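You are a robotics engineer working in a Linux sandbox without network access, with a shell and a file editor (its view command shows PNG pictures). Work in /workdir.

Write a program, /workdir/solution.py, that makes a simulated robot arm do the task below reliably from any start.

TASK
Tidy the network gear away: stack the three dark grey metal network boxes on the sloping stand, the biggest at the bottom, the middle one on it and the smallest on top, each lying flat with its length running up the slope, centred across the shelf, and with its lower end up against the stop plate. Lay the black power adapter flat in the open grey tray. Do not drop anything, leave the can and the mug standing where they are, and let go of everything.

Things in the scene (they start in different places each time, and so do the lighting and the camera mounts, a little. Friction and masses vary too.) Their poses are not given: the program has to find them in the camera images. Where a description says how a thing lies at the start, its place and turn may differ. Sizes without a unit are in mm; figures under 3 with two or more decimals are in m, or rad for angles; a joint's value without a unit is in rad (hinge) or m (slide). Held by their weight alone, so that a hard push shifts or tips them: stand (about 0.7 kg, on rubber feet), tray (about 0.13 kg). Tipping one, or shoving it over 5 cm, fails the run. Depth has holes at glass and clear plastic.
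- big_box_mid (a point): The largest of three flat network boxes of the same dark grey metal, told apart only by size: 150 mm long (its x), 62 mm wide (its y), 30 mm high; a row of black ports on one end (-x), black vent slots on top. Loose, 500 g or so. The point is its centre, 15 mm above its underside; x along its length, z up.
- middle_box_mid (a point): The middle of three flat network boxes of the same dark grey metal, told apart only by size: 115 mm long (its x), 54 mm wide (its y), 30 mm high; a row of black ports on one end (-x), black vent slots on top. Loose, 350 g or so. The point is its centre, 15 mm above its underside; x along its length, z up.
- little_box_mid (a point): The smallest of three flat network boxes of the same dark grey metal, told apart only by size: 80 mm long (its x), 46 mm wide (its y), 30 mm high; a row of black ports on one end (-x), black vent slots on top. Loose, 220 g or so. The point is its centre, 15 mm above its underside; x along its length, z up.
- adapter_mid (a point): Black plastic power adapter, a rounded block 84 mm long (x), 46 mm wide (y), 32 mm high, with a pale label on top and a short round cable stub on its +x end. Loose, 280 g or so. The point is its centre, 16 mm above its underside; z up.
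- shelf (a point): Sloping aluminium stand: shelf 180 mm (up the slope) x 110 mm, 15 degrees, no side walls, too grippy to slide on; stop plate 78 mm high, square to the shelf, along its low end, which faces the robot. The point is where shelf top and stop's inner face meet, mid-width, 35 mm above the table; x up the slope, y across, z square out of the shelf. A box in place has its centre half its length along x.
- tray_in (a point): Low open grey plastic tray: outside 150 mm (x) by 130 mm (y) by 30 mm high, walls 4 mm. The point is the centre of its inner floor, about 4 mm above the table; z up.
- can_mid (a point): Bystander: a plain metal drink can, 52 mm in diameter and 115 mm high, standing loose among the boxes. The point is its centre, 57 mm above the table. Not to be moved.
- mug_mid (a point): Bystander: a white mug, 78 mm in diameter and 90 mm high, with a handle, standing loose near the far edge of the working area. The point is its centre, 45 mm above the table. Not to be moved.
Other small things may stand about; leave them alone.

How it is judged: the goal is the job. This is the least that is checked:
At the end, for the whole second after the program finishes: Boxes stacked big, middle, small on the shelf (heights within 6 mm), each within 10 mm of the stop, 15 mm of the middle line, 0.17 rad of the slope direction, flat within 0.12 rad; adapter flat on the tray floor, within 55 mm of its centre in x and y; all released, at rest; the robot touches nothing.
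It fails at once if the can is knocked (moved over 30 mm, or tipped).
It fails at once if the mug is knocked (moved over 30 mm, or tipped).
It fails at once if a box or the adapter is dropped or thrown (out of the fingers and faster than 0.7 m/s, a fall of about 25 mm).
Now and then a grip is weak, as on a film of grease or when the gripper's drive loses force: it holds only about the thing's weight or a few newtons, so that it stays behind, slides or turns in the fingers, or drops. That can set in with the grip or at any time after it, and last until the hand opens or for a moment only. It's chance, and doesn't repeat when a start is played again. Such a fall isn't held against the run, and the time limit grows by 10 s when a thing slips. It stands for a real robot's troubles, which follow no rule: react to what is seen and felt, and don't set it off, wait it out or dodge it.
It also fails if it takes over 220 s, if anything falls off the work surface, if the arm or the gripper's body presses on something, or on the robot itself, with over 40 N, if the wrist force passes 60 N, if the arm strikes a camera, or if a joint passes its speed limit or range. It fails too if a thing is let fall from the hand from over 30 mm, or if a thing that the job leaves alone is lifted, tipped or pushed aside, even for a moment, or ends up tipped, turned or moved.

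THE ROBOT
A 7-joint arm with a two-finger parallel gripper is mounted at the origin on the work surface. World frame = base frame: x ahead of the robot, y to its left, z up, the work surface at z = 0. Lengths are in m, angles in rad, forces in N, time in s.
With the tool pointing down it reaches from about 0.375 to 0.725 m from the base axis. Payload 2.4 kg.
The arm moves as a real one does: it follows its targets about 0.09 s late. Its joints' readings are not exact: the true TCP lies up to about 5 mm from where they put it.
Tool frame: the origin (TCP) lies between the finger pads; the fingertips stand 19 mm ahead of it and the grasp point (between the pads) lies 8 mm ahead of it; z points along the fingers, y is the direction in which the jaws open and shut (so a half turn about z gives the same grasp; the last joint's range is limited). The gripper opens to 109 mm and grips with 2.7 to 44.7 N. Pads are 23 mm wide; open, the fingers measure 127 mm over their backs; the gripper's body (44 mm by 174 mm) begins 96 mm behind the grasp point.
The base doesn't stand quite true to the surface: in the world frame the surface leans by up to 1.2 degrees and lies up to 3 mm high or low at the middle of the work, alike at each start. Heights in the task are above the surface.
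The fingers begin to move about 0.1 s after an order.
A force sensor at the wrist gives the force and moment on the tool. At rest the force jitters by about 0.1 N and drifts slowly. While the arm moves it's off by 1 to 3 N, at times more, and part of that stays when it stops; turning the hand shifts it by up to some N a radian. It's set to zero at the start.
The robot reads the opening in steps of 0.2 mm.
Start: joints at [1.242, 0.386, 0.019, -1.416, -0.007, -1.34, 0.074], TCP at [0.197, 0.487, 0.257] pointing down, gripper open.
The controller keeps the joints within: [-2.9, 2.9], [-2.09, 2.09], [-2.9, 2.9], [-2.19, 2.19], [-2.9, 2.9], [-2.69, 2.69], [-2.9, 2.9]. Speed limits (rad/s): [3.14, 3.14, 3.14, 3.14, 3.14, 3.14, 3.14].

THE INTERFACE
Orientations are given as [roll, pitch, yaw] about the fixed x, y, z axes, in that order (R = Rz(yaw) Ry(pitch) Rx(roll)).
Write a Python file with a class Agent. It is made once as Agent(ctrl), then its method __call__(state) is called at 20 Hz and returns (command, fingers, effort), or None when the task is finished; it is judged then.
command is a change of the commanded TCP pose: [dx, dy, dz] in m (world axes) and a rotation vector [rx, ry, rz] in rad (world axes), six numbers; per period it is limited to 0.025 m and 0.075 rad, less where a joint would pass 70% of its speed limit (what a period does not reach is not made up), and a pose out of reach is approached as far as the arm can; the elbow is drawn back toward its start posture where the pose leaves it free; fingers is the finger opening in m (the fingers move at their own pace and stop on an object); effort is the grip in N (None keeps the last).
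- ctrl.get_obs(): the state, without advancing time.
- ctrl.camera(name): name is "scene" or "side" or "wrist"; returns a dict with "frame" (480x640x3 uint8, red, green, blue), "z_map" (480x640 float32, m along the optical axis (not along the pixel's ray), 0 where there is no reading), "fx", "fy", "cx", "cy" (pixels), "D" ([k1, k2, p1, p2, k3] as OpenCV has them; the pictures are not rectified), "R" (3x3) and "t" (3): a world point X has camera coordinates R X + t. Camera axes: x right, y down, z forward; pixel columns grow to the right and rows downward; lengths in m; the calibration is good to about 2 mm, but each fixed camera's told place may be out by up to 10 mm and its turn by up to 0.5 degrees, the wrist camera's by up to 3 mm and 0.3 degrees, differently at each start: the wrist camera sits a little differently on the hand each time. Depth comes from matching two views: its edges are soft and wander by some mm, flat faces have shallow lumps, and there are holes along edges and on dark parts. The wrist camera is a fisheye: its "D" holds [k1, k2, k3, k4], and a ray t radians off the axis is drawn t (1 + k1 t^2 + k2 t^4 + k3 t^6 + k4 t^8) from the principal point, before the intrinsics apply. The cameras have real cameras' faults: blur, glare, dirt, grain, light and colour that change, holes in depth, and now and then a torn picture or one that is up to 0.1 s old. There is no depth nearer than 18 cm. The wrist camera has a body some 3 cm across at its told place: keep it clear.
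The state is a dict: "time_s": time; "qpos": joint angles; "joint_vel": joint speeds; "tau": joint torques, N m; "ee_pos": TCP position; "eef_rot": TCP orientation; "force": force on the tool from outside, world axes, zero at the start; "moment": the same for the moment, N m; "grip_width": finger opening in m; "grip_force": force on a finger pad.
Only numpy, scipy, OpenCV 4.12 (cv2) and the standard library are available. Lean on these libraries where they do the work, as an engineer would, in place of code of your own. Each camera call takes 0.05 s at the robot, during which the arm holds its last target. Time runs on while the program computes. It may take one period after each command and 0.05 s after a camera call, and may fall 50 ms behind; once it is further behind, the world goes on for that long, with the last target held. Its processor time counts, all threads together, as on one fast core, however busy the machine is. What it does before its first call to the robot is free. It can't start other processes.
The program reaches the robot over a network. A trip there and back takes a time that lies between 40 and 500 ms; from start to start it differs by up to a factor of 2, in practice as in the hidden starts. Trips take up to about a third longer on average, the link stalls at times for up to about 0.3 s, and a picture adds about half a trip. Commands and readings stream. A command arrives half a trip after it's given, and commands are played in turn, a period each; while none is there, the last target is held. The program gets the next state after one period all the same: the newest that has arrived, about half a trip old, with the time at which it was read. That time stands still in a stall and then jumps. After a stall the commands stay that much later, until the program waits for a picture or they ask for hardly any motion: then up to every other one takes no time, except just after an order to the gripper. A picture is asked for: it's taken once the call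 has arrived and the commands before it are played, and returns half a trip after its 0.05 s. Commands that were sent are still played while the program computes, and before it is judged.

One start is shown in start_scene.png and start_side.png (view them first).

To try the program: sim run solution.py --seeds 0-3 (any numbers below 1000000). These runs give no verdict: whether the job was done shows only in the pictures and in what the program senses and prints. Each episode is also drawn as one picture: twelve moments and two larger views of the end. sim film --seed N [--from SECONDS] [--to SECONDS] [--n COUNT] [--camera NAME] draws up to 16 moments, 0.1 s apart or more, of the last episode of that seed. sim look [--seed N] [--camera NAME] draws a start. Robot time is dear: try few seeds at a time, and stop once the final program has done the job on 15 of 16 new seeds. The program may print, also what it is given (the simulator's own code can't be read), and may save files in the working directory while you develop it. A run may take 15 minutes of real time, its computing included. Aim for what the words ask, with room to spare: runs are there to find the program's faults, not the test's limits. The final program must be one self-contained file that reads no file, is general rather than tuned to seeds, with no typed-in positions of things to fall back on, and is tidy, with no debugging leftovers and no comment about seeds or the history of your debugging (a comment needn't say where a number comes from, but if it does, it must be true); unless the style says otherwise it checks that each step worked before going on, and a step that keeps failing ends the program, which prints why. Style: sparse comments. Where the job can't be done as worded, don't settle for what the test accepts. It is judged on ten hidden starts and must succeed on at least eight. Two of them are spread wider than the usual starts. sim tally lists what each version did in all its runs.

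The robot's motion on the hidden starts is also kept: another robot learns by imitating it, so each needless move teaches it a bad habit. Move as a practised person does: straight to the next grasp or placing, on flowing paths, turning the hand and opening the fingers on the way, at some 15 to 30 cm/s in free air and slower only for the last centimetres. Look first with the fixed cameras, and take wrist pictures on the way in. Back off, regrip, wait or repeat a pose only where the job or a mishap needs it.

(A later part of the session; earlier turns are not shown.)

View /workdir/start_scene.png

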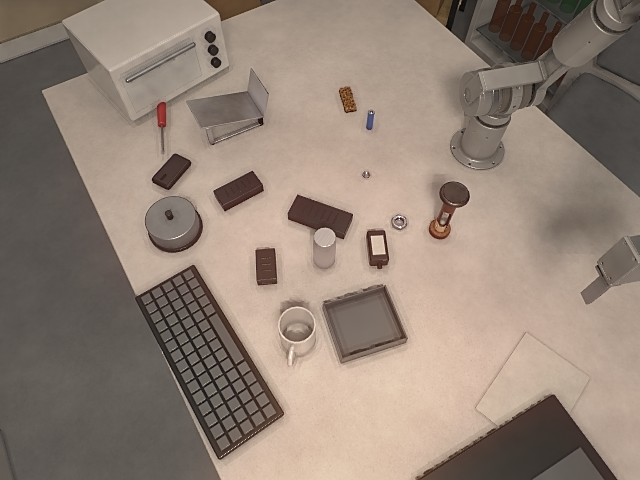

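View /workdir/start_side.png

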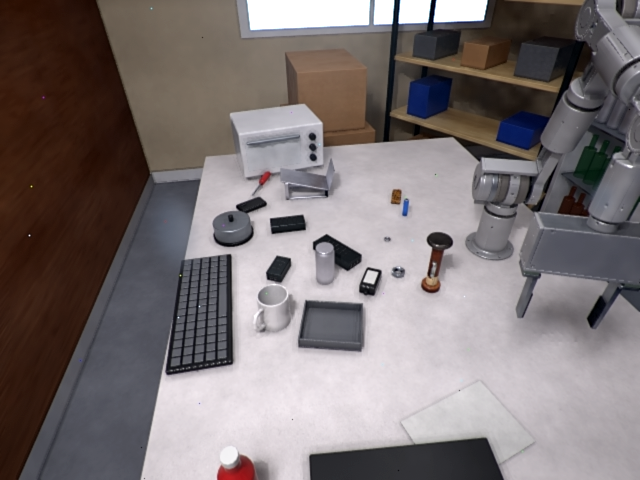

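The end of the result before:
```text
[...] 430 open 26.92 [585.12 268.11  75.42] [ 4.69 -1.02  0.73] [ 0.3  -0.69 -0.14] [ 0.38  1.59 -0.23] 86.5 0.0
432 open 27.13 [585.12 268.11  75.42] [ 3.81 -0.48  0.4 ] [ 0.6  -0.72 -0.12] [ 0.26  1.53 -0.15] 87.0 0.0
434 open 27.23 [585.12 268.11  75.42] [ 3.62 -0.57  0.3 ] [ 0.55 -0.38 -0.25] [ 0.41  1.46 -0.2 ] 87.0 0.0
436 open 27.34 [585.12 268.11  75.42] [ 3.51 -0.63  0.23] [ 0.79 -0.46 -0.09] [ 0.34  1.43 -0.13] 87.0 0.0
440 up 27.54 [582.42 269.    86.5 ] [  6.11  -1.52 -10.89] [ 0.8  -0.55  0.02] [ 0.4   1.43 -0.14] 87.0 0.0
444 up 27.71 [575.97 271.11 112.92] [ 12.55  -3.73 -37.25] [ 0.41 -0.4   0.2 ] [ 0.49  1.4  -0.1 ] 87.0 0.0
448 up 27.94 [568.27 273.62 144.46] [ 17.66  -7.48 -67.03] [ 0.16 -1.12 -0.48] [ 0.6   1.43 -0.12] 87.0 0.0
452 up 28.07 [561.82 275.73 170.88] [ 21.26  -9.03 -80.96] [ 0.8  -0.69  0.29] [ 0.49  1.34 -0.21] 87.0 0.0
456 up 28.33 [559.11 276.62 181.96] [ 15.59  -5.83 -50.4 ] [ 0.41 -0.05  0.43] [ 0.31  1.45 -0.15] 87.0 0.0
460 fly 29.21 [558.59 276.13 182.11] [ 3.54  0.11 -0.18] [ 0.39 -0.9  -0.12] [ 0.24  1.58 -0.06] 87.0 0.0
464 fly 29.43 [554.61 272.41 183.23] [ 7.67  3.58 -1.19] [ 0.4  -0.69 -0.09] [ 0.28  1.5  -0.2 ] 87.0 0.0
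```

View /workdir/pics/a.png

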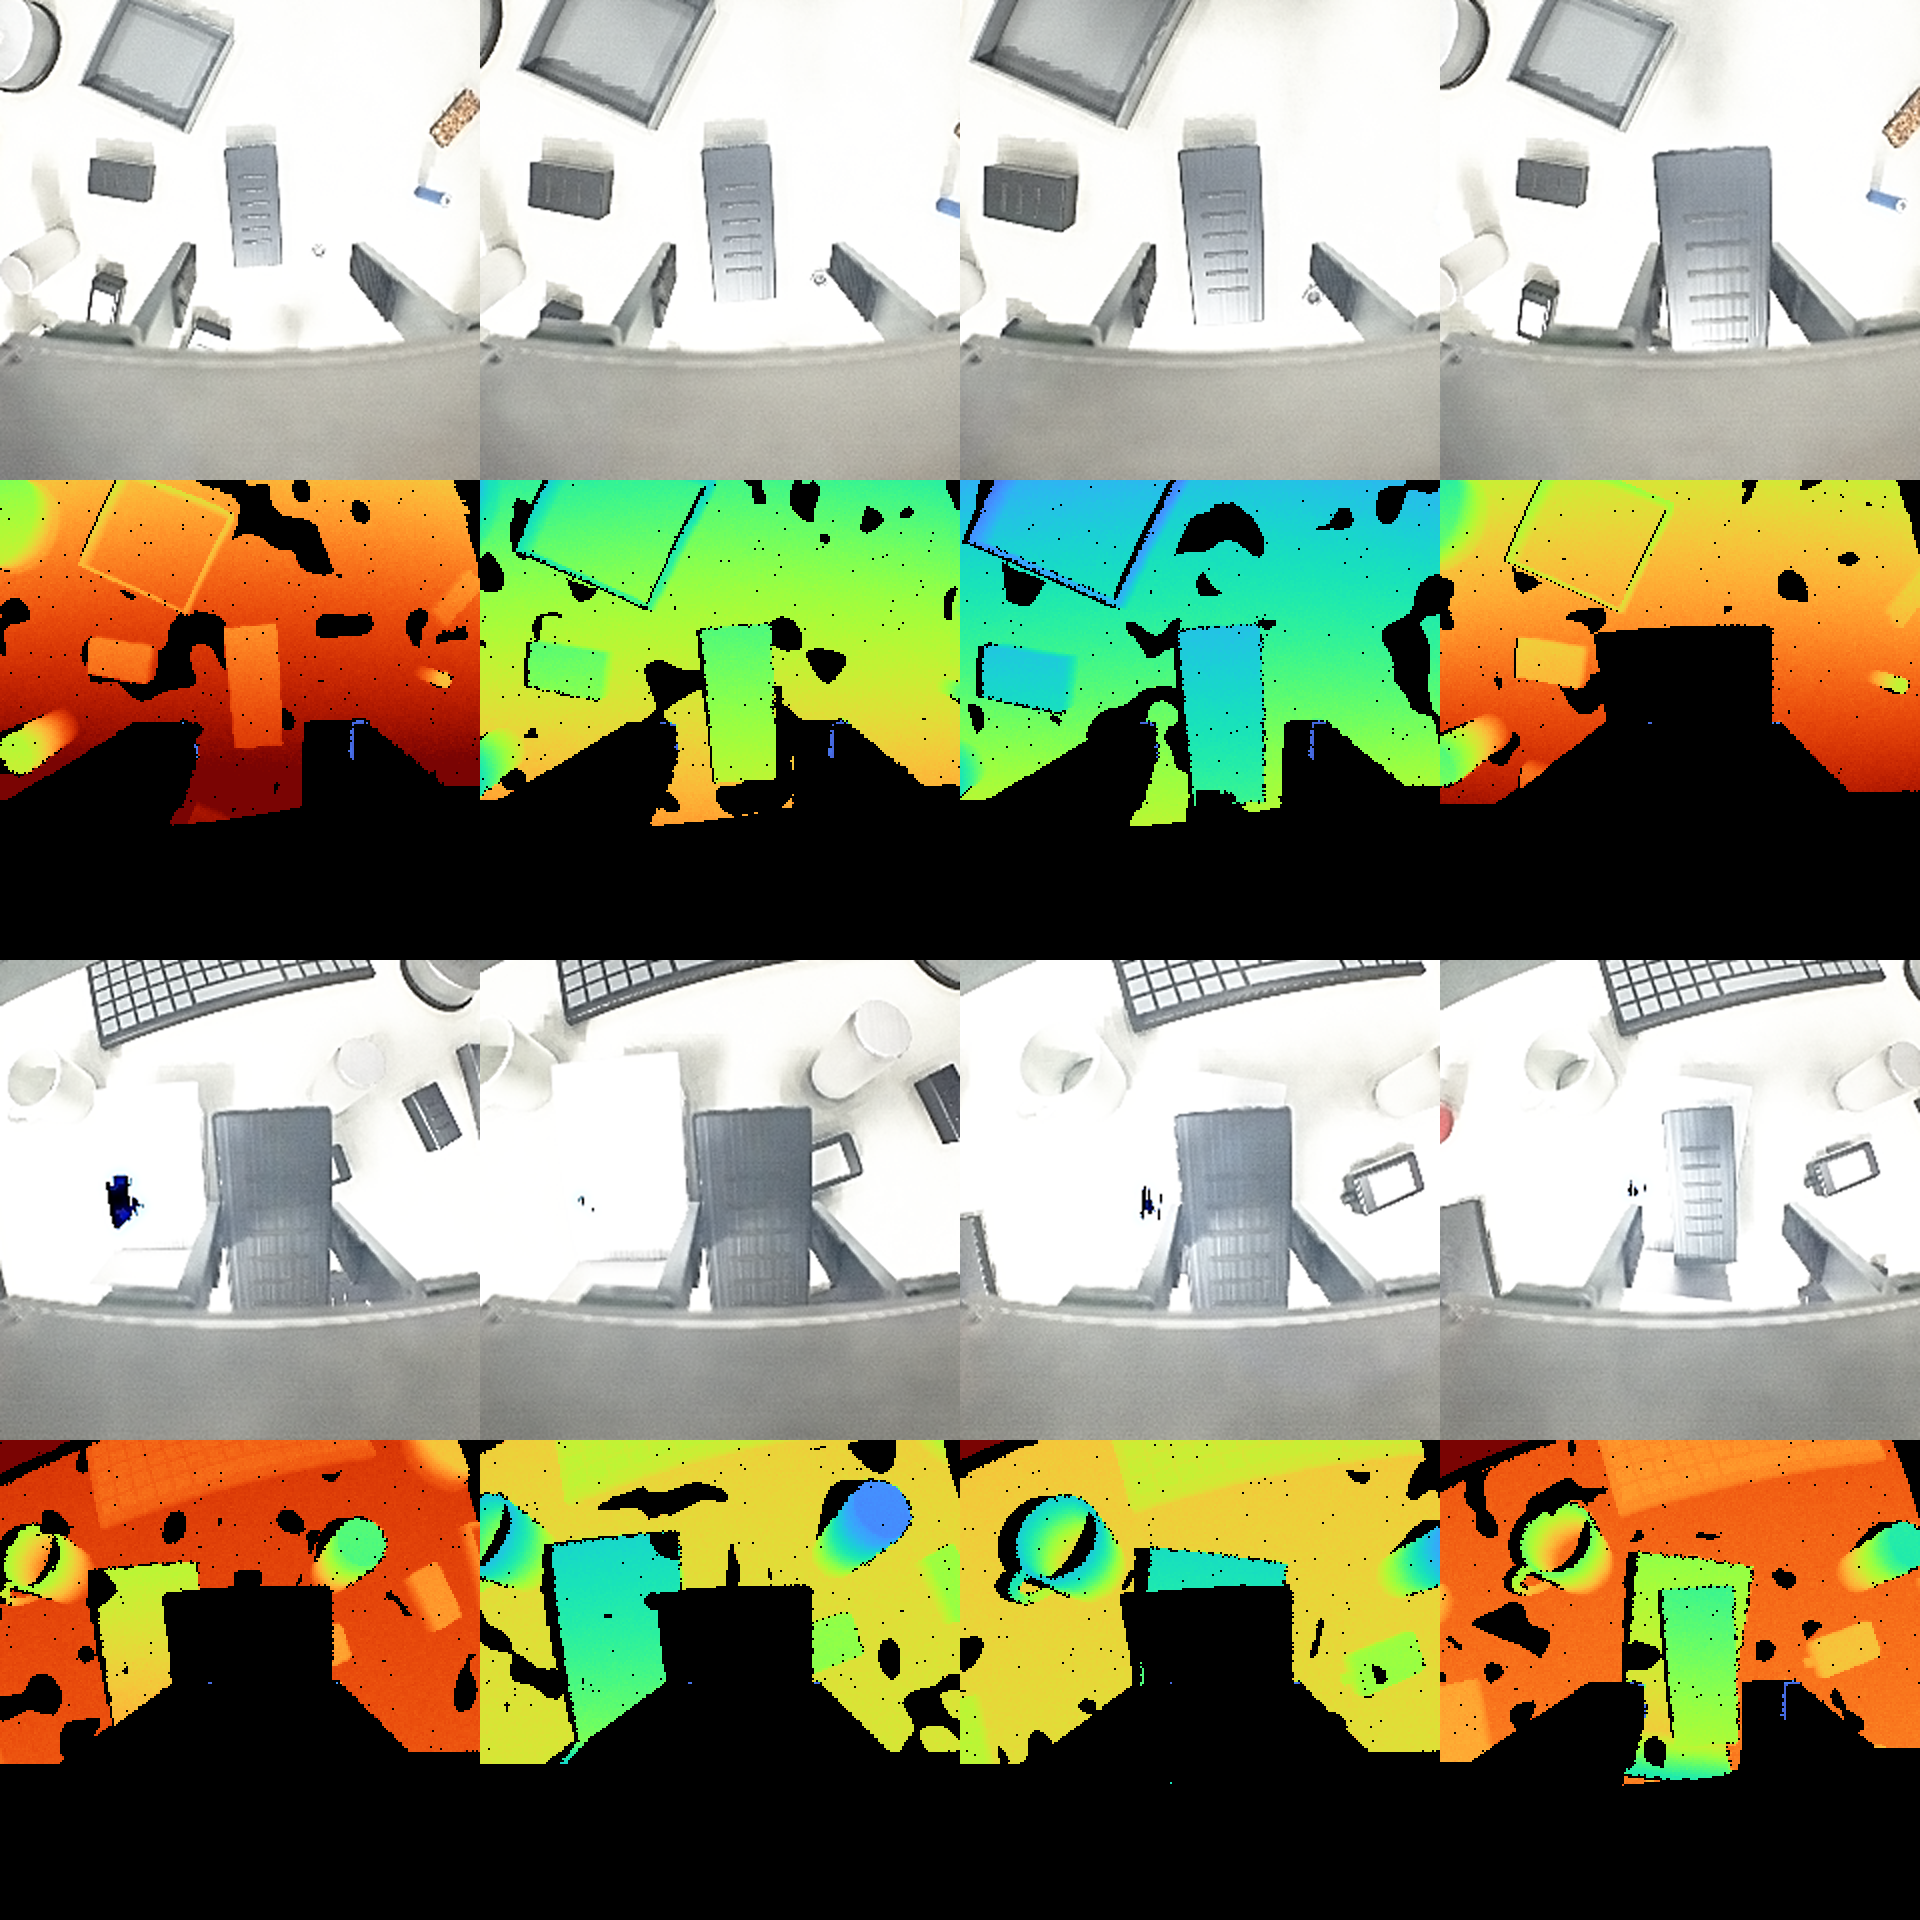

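```bash
cd /workdir; cat > p2.py <<'E'


def fit_faces(view, T, faces, tilting=False, rounds=(0.020, 0.010, 0.008)):
    """Refine the pose of a body from the depth on and around its flat faces.

    A face is its pose in the body and its half sides. Returns the pose and the share of
    the rays through the faces that end on them.
    """
    centre = to_world(T, faces[0][0][:3, 3])
    rays = view.points - view.eye
    towards = centre - view.eye
    reach = np.linalg.norm(rays, axis=1)
    cone = np.arctan((np.hypot(*faces[0][1]) + 0.05) / np.linalg.norm(towards))
    chosen = rays @ towards > np.cos(cone) * reach * np.linalg.norm(towards)
    rays, reach = rays[chosen] / reach[chosen, None], reach[chosen]

    def cast(T, subset):
        edges, gaps = [], []
        for face, half in faces:
            F = T @ face
            eye, direction = to_local(F, view.eye), rays[subset] @ F[:3, :3]
            distance = eye[2] / np.maximum(-direction[:, 2], 1e-3)
            edges.append(box_distance(eye[:2] + distance[:, None] * direction[:, :2], half))
            gaps.append(eye[2] + reach[subset] * direction[:, 2])
        return np.min(edges, axis=0), np.choose(np.argmin(edges, axis=0), gaps)

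    def nudged(T, p):
        N = moved(T, p[:3])
        N[:3, :3] = Rotation.from_rotvec([p[4], p[5], p[3]] if tilting else [0, 0, p[3]]).as_matrix() @ T[:3, :3]
        return N

    for band in rounds:
        edge, gap = cast(T, slice(None))
        on, beyond = np.abs(gap) < 0.006, gap < -0.012
        inner = np.flatnonzero(on & (edge < -0.004))
        rim = np.flatnonzero((np.abs(edge) < band) & (on | beyond))
        if len(inner) < 30 or len(rim) < 30:
            return T, 0.0
        inner, rim = inner[::len(inner) // 300 + 1], rim[::len(rim) // 1500 + 1]
        side = np.where(on[rim], 1, -1)

        def residuals(p):
            edge, gap = cast(nudged(T, p), np.r_[rim, inner])
            wrong_side = np.logaddexp(0, side * edge[:len(rim)] / 0.001)
            return np.r_[wrong_side, gap[len(rim):] / 0.002, p * 30]

        T = nudged(T, least_squares(residuals, np.zeros(6 if tilting else 4), loss="soft_l1",
                                    x_scale="jac", ftol=1e-3, max_nfev=12).x)
    edge, gap = cast(T, slice(None))
    on, beyond = np.abs(gap) < 0.006, gap < -0.006
    hits = np.sum(on & (edge < 0))
    misses = np.sum(beyond & (edge < -0.003)) + np.sum(on & (edge > 0.004) & (edge < 0.012))
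    return T, hits / (hits + misses + 10)


def top_face(size):
    return [(pose((0, 0, size[2] / 2)), size[:2] / 2)]


SHELF_FACE = [(pose((SHELF_LENGTH / 2, 0, 0)), np.array([SHELF_LENGTH, SHELF_WIDTH]) / 2)]
E
cat p1.py p2.py > lib.py; cat > t3.py <<'E'
from lib import *
import pickle,time
np.set_printoptions(precision=4,suppress=True,linewidth=200)
log,shots,info=pickle.load(open('data/e1.pkl','rb'))
Q=np.array([l[0]['qpos'] for l in log[::5]]);P=np.array([l[0]['ee_pos'] for l in log[::5]]);E=Rotation.from_euler('xyz',[l[0]['eef_rot'] for l in log[::5]])
ax=np.array([[0,0,1],[0,1,0],[0,0,1],[0,-1,0],[0,0,1],[0,-1,0],[0,0,1.]])
def fk(p):
    R=Rotation.identity(len(Q));X=np.zeros((len(Q),3));off={0:[p[4],0,p[0]],2:[p[5],p[7],p[1]],3:[p[6],0,p[2]],5:[0,0,p[3]]}
    for j in range(7):
        R=R*Rotation.from_rotvec(Q[:,j,None]*ax[j])
        if j in off:X+=R.apply(off[j])
    return X,R
r=least_squares(lambda p:(fk(p)[0]-P).ravel(),np.zeros(8));print(r.x,abs(r.fun).max(),(fk(r.x)[1]*E.inv()).magnitude().max());print(Q.min(0),Q.max(0))
L=levelling(np.array([.014,.0107,1]))
def sh(T):return np.r_[T[:3,3]*1e3,Rotation.from_matrix(T[:3,:3]).as_euler('xyz',degrees=True)].round(1)
for i,(t,c,st) in enumerate(shots):
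    t0=time.process_time();v=View(c,i>0);v.transform(L);n=v.table_plane()[1];v.level();t1=time.process_time();k=int(i>8)
    tool=L@pose(st['ee_pos'],*st['eef_rot'])
    print(t,'table %.1f'%(v.table*1e3),n[:2],'cam in tool',to_local(tool,v.eye))
    if t[0]=='h' and t!='held' or i==0:
        for tl in(0,1):T,q=fit_faces(v,moved(L@info[k],[0,0,v.table-.007]),top_face(SIZE[BOXES[k]]),tl);print('    box',sh(T),'%.2f'%q)
    if t[0] in 'sa':
        for tl in(1,0):S,q=fit_faces(v,moved(L@info['S'],[0,0,v.table-.007]),SHELF_FACE,tl);print('    stand',sh(S),'%.2f'%q)
        l=to_local(S,v.points);m=(abs(l[:,0])<.012)&(abs(l[:,1])<.045)&(l[:,2]>.035+.03*k)&(l[:,2]<.074)
        if m.any():print('    stop x',np.median(l[m,0])*1e3,m.sum())
    if t=='after':
        sz=SIZE[BOXES[k]];T,q=fit_faces(v,S@pose((sz[0]/2,0,.015+.03*k)),top_face(sz),1);print('    placed',sh(np.linalg.inv(S)@T),q)
    print('      t %.3f %.3f'%(t1-t0,time.process_time()-t1))
E
OMP_NUM_THREADS=1 python3 t3.py
```

```text
[ 0.2382  0.4885  0.3769  0.3376 -0.0055 -0.026   0.0089 -0.0333] 0.025207003674923678 3.141592653589793
[-0.0494  0.1098 -0.5517 -2.0091 -0.2577 -1.3419  0.0751] [ 1.2444  0.702   0.0707 -1.4163  0.1498 -0.6413  1.9309]
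scene table 13.0 [ 0.0054 -0.0057] cam in tool [ 0.2285  0.574  -0.8126]
    box [ 413.6 -114.1   27.9    0.     0.   -64.2] 0.98
    box [ 413.6 -114.2   28.     2.     0.5  -64.5] 0.99
    stand [514.9 287.7  49.6   0.2 -14.  -13.5] 0.99
    stand [515.1 287.1  48.2   0.  -15.  -13.2] 0.99
    stop x -0.0712540765284021 495
      t 0.060 0.143
h200 table 5.9 [0.0038 0.0003] cam in tool [ 0.0696 -0.0185 -0.1589]
    box [ 411.4 -111.3   20.7    0.     0.   -62.9] 0.99
    box [ 411.4 -111.2   20.7    0.1   -0.3  -62.9] 0.99
      t 0.015 0.065
h110 table 6.1 [ 0.0035 -0.0004] cam in tool [ 0.0693 -0.0196 -0.1593]
    box [ 411.6 -111.6   20.9    0.     0.   -63.7] 1.00
    box [ 411.5 -111.5   20.9   -0.2    0.   -63.7] 1.00
      t 0.016 0.069
h70 table 6.2 [0.0027 0.0005] cam in tool [ 0.0694 -0.0197 -0.1589]
    box [ 411.1 -111.3   21.     0.     0.   -63.2] 1.00
    box [ 411.1 -111.4   21.    -0.1    0.1  -63.5] 1.00
      t 0.015 0.073
held table 5.8 [ 0.0039 -0.0006] cam in tool [ 0.0693 -0.0195 -0.158 ]
      t 0.014 0.000
s1 table 4.2 [0.0049 0.0038] cam in tool [ 0.0685 -0.0214 -0.1584]
    stand [517.9 292.1  39.8   0.3 -15.  -13.9] 1.00
    stand [517.8 292.1  39.9   0.  -15.  -13.9] 1.00
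      t 0.010 0.060
s2 table 4.4 [0.0048 0.004 ] cam in tool [ 0.0697 -0.02   -0.1584]
    stand [516.9 289.4  40.4   0.3 -14.9 -12.8] 1.00
    stand [516.9 289.1  40.2   0.  -15.  -12.7] 1.00
      t 0.011 0.067
s3 table 4.0 [0.0041 0.0047] cam in tool [ 0.0684 -0.0208 -0.1582]
    stand [525.2 314.   41.3  -0.  -14.4 -22. ] 0.99
    stand [525.5 313.8  39.7   0.  -15.  -22. ] 0.99
      t 0.012 0.069
after table 4.1 [0.004  0.0049] cam in tool [ 0.069  -0.0203 -0.1573]
    stand [520.4 316.3  40.3  -0.1 -14.7 -22.3] 0.99
    stand [520.4 316.2  39.7   0.  -15.  -22.3] 0.99
    stop x 0.24758793514891317 401
    placed [ 77.4 -18.8  15.    0.2   0.5  10.8] 0.9790132547864506
      t 0.011 0.113
h200 table 5.9 [0.0015 0.006 ] cam in tool [ 0.0701 -0.0199 -0.1582]
    box [398.4 131.   21.    0.    0.  -91.7] 0.99
    box [398.5 131.   21.    0.6  -0.1 -91.7] 0.99
      t 0.016 0.055
h110 table 6.0 [0.0013 0.0064] cam in tool [ 0.0696 -0.0197 -0.1587]
    box [398.8 130.3  21.3   0.    0.  -92.3] 0.99
    box [398.7 130.3  21.3  -0.2   0.1 -92.4] 0.99
      t 0.016 0.075
h70 table 6.2 [0.0019 0.0057] cam in tool [ 0.0696 -0.0198 -0.1584]
    box [398.1 130.2  21.3   0.    0.  -92.6] 1.00
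    box [398.  130.1  21.3  -0.1  -0.  -92.3] 1.00
      t 0.014 0.078
held table 5.9 [0.0018 0.0054] cam in tool [ 0.0696 -0.0196 -0.1579]
      t 0.015 0.000
s1 table 4.2 [0.0049 0.0039] cam in tool [ 0.0696 -0.0196 -0.1581]
    stand [520.3 318.2  40.1  -0.  -14.9 -23. ] 0.99
    stand [520.4 318.3  39.8   0.  -15.  -23. ] 0.99
    stop x 0.5653257378124604 40
      t 0.010 0.069
s2 table 4.4 [0.0048 0.0041] cam in tool [ 0.0696 -0.02   -0.1583]
    stand [519.4 315.3  40.3  -0.  -14.8 -21.8] 0.99
    stand [519.5 315.2  40.    0.  -15.  -21.7] 0.99
    stop x 0.2190341530054772 88
      t 0.011 0.083
s3 table 4.1 [0.004  0.0048] cam in tool [ 0.0681 -0.0211 -0.1582]
    stand [520.9 316.1  41.7  -0.2 -14.3 -22.2] 0.99
    stand [521.4 316.1  39.8   0.  -15.  -22.3] 0.99
      t 0.010 0.078
after table 4.1 [0.0037 0.0049] cam in tool [ 0.0696 -0.0198 -0.1582]
    stand [520.4 317.8  40.   -0.2 -14.9 -22.6] 0.99
    stand [520.5 317.8  39.7   0.  -15.  -22.6] 0.99
    stop x -0.2542798612633578 70
    placed [ 57.3 -25.5  45.1  -0.8   0.9   4.3] 0.9868945868945869
      t 0.011 0.113
```

```bash
cd /workdir; cat > t4.py <<'E'
from lib import *
import pickle,itertools
np.set_printoptions(precision=4,suppress=True,linewidth=200)
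log,shots,info=pickle.load(open('data/e1.pkl','rb'))
Q=np.array([l[0]['qpos'] for l in log[::3]]);P=np.array([l[0]['ee_pos'] for l in log[::3]]);E=Rotation.from_euler('xyz',[l[0]['eef_rot'] for l in log[::3]])
res=[]
for s in itertools.product([1,-1],repeat=6):
    R=Rotation.identity(len(Q));Rs=[]
    for j,k in enumerate((1,)+s):
        R=R*Rotation.from_rotvec(Q[:,j,None]*k*np.eye(3)[2-j%2]);Rs.append(R.as_matrix())
    D=R.inv()*E;res.append(((D*D.mean().inv()).magnitude().max(),s,D.mean().as_rotvec(),Rs))
res.sort(key=lambda r:r[0]);print([r[:3] for r in res[:3]])
Rs=res[0][3] if res[0][1][0]==1 else res[1][3]
A=np.concatenate(Rs,2).reshape(-1,21);x=np.linalg.lstsq(A,P.ravel(),rcond=1e-5)[0];print(x.reshape(7,3),abs(A@x-P.ravel()).max())
for i in range(0,len(Q),12):print(Q[i],P[i],np.hypot(*P[i,:2]))
E
python3 t4.py
```

View /workdir/pics/film_13_0.png

```text
[(np.float64(9.270503944579467e-16), (1, 1, -1, 1, -1, 1), array([0.    , 0.    , 3.1416])), (np.float64(0.31949064793805426), (-1, 1, 1, 1, 1, 1), array([-0.4819, -0.0419,  3.1041])), (np.float64(0.4353568718682543), (-1, 1, 1, -1, 1, 1), array([-0.2629,  0.1624,  3.0242]))]
[[ 0.      0.0318  0.2257]
 [-0.      0.0318  0.2338]
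 [ 0.     -0.0316  0.2338]
 [-0.     -0.0316  0.178 ]
 [ 0.     -0.018   0.178 ]
 [ 0.     -0.018   0.1598]
 [ 0.      0.      0.1598]] 8.881784197001252e-16
[ 1.2444  0.3857  0.0218 -1.4164 -0.0048 -1.3419  0.0751] [0.1933 0.4874 0.2573] 0.5243716031460848
[ 1.0918  0.1489 -0.2586 -1.7803  0.0349 -1.2263  0.5009] [0.2755 0.2655 0.2481] 0.38266001802139804
[ 0.1903  0.3272 -0.4924 -1.6579  0.1436 -1.2092  0.8495] [ 0.4136 -0.1182  0.2296] 0.43012457372418245
[ 0.0215  0.4379 -0.275  -1.8982  0.1329 -0.8343  0.8623] [ 0.4142 -0.1183  0.0964] 0.43077573913690453
[-0.0414  0.5396 -0.195  -1.9755  0.1361 -0.6521  0.8645] [ 0.4139 -0.1184  0.0293] 0.43049278027900045
[-0.0433  0.2787 -0.1769 -1.7629  0.0346 -1.1175  0.9526] [ 0.4135 -0.1182  0.1996] 0.43011359748442474
[ 0.2534  0.2898  0.0188 -1.7611 -0.1488 -0.9875  0.9634] [0.4895 0.0587 0.1983] 0.49297032925397
[ 0.4734  0.4346  0.0158 -1.7186 -0.2596 -0.8292  0.9119] [0.5347 0.1768 0.1518] 0.5631605444191202
[ 0.589   0.6144 -0.0025 -1.4671 -0.253  -0.916   0.9944] [0.5824 0.2696 0.1328] 0.6417964677718674
[ 0.6035  0.6825 -0.0423 -1.4913 -0.2358 -0.8212  0.9852] [0.5899 0.2681 0.0873] 0.6479970035772129
[ 0.6225  0.6799 -0.0623 -1.502  -0.2192 -0.8168  0.978 ] [0.5834 0.2688 0.0864] 0.6423575986957057
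[ 0.6239  0.6938 -0.0728 -1.4977 -0.2119 -0.8023  0.9719] [0.5878 0.2681 0.0803] 0.6460351148881448
[ 0.6263  0.702  -0.0797 -1.4981 -0.2065 -0.7929  0.9685] [0.5889 0.2676 0.0758] 0.6468881807397945
[ 0.6596  0.5556 -0.0708 -1.4253 -0.195  -1.0173  0.9594] [0.5622 0.2759 0.1823] 0.6262781307551624
[ 0.6785  0.4012 -0.2127 -1.5824 -0.0325 -1.1345  1.5161] [0.4693 0.1915 0.2084] 0.5068594319576042
[ 0.5415  0.344  -0.193  -1.8764  0.0726 -0.9484  1.8904] [0.4018 0.1258 0.1377] 0.42104027751981876
[ 0.4941  0.4911 -0.1374 -1.995   0.0929 -0.6831  1.8736] [0.4016 0.1256 0.0422] 0.42081259912683916
[ 0.4856  0.5183 -0.126  -2.009   0.0936 -0.6421  1.8732] [0.4015 0.1258 0.0271] 0.42074036261071396
[ 0.4925  0.2592 -0.1169 -1.7846  0.0171 -1.1153  1.9043] [0.4055 0.1273 0.1991] 0.42498386729938814
[ 0.4672  0.3147  0.0493 -1.6783 -0.2321 -1.0227  1.026 ] [0.4998 0.1704 0.2195] 0.5280289683780128
[ 0.5417  0.4031 -0.0176 -1.7521 -0.249  -0.8348  0.9421] [0.5109 0.1884 0.1582] 0.5445719906630445
[ 0.626   0.6112 -0.0235 -1.5189 -0.249  -0.8746  1.0171] [0.5653 0.2751 0.1195] 0.6287014611601878
[ 0.6496  0.6237 -0.0557 -1.5324 -0.2292 -0.8487  1.0105] [0.562  0.2749 0.1096] 0.6256083032899997
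[ 0.6754  0.6163 -0.0777 -1.5543 -0.2205 -0.83    1.0189] [0.5545 0.2769 0.109 ] 0.6197420140641405
[ 0.683   0.6147 -0.0867 -1.5573 -0.2159 -0.8284  1.0145] [0.5529 0.2765 0.1096] 0.6181812090938832
[ 0.6904  0.6265 -0.0843 -1.556  -0.2029 -0.8248  1.0065] [0.5484 0.2842 0.1017] 0.6176173170860262
```

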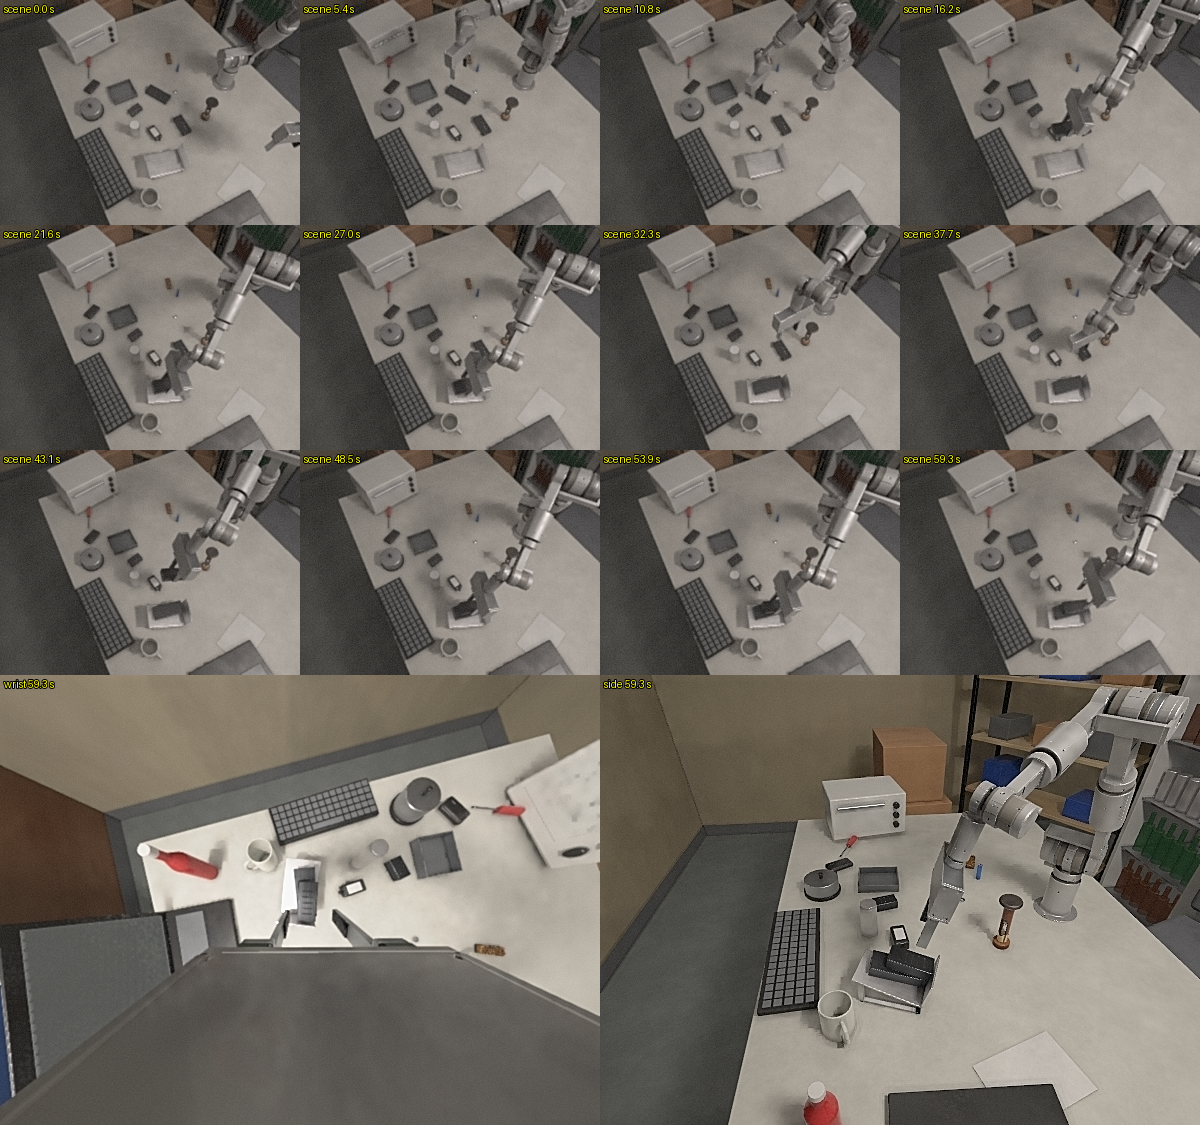

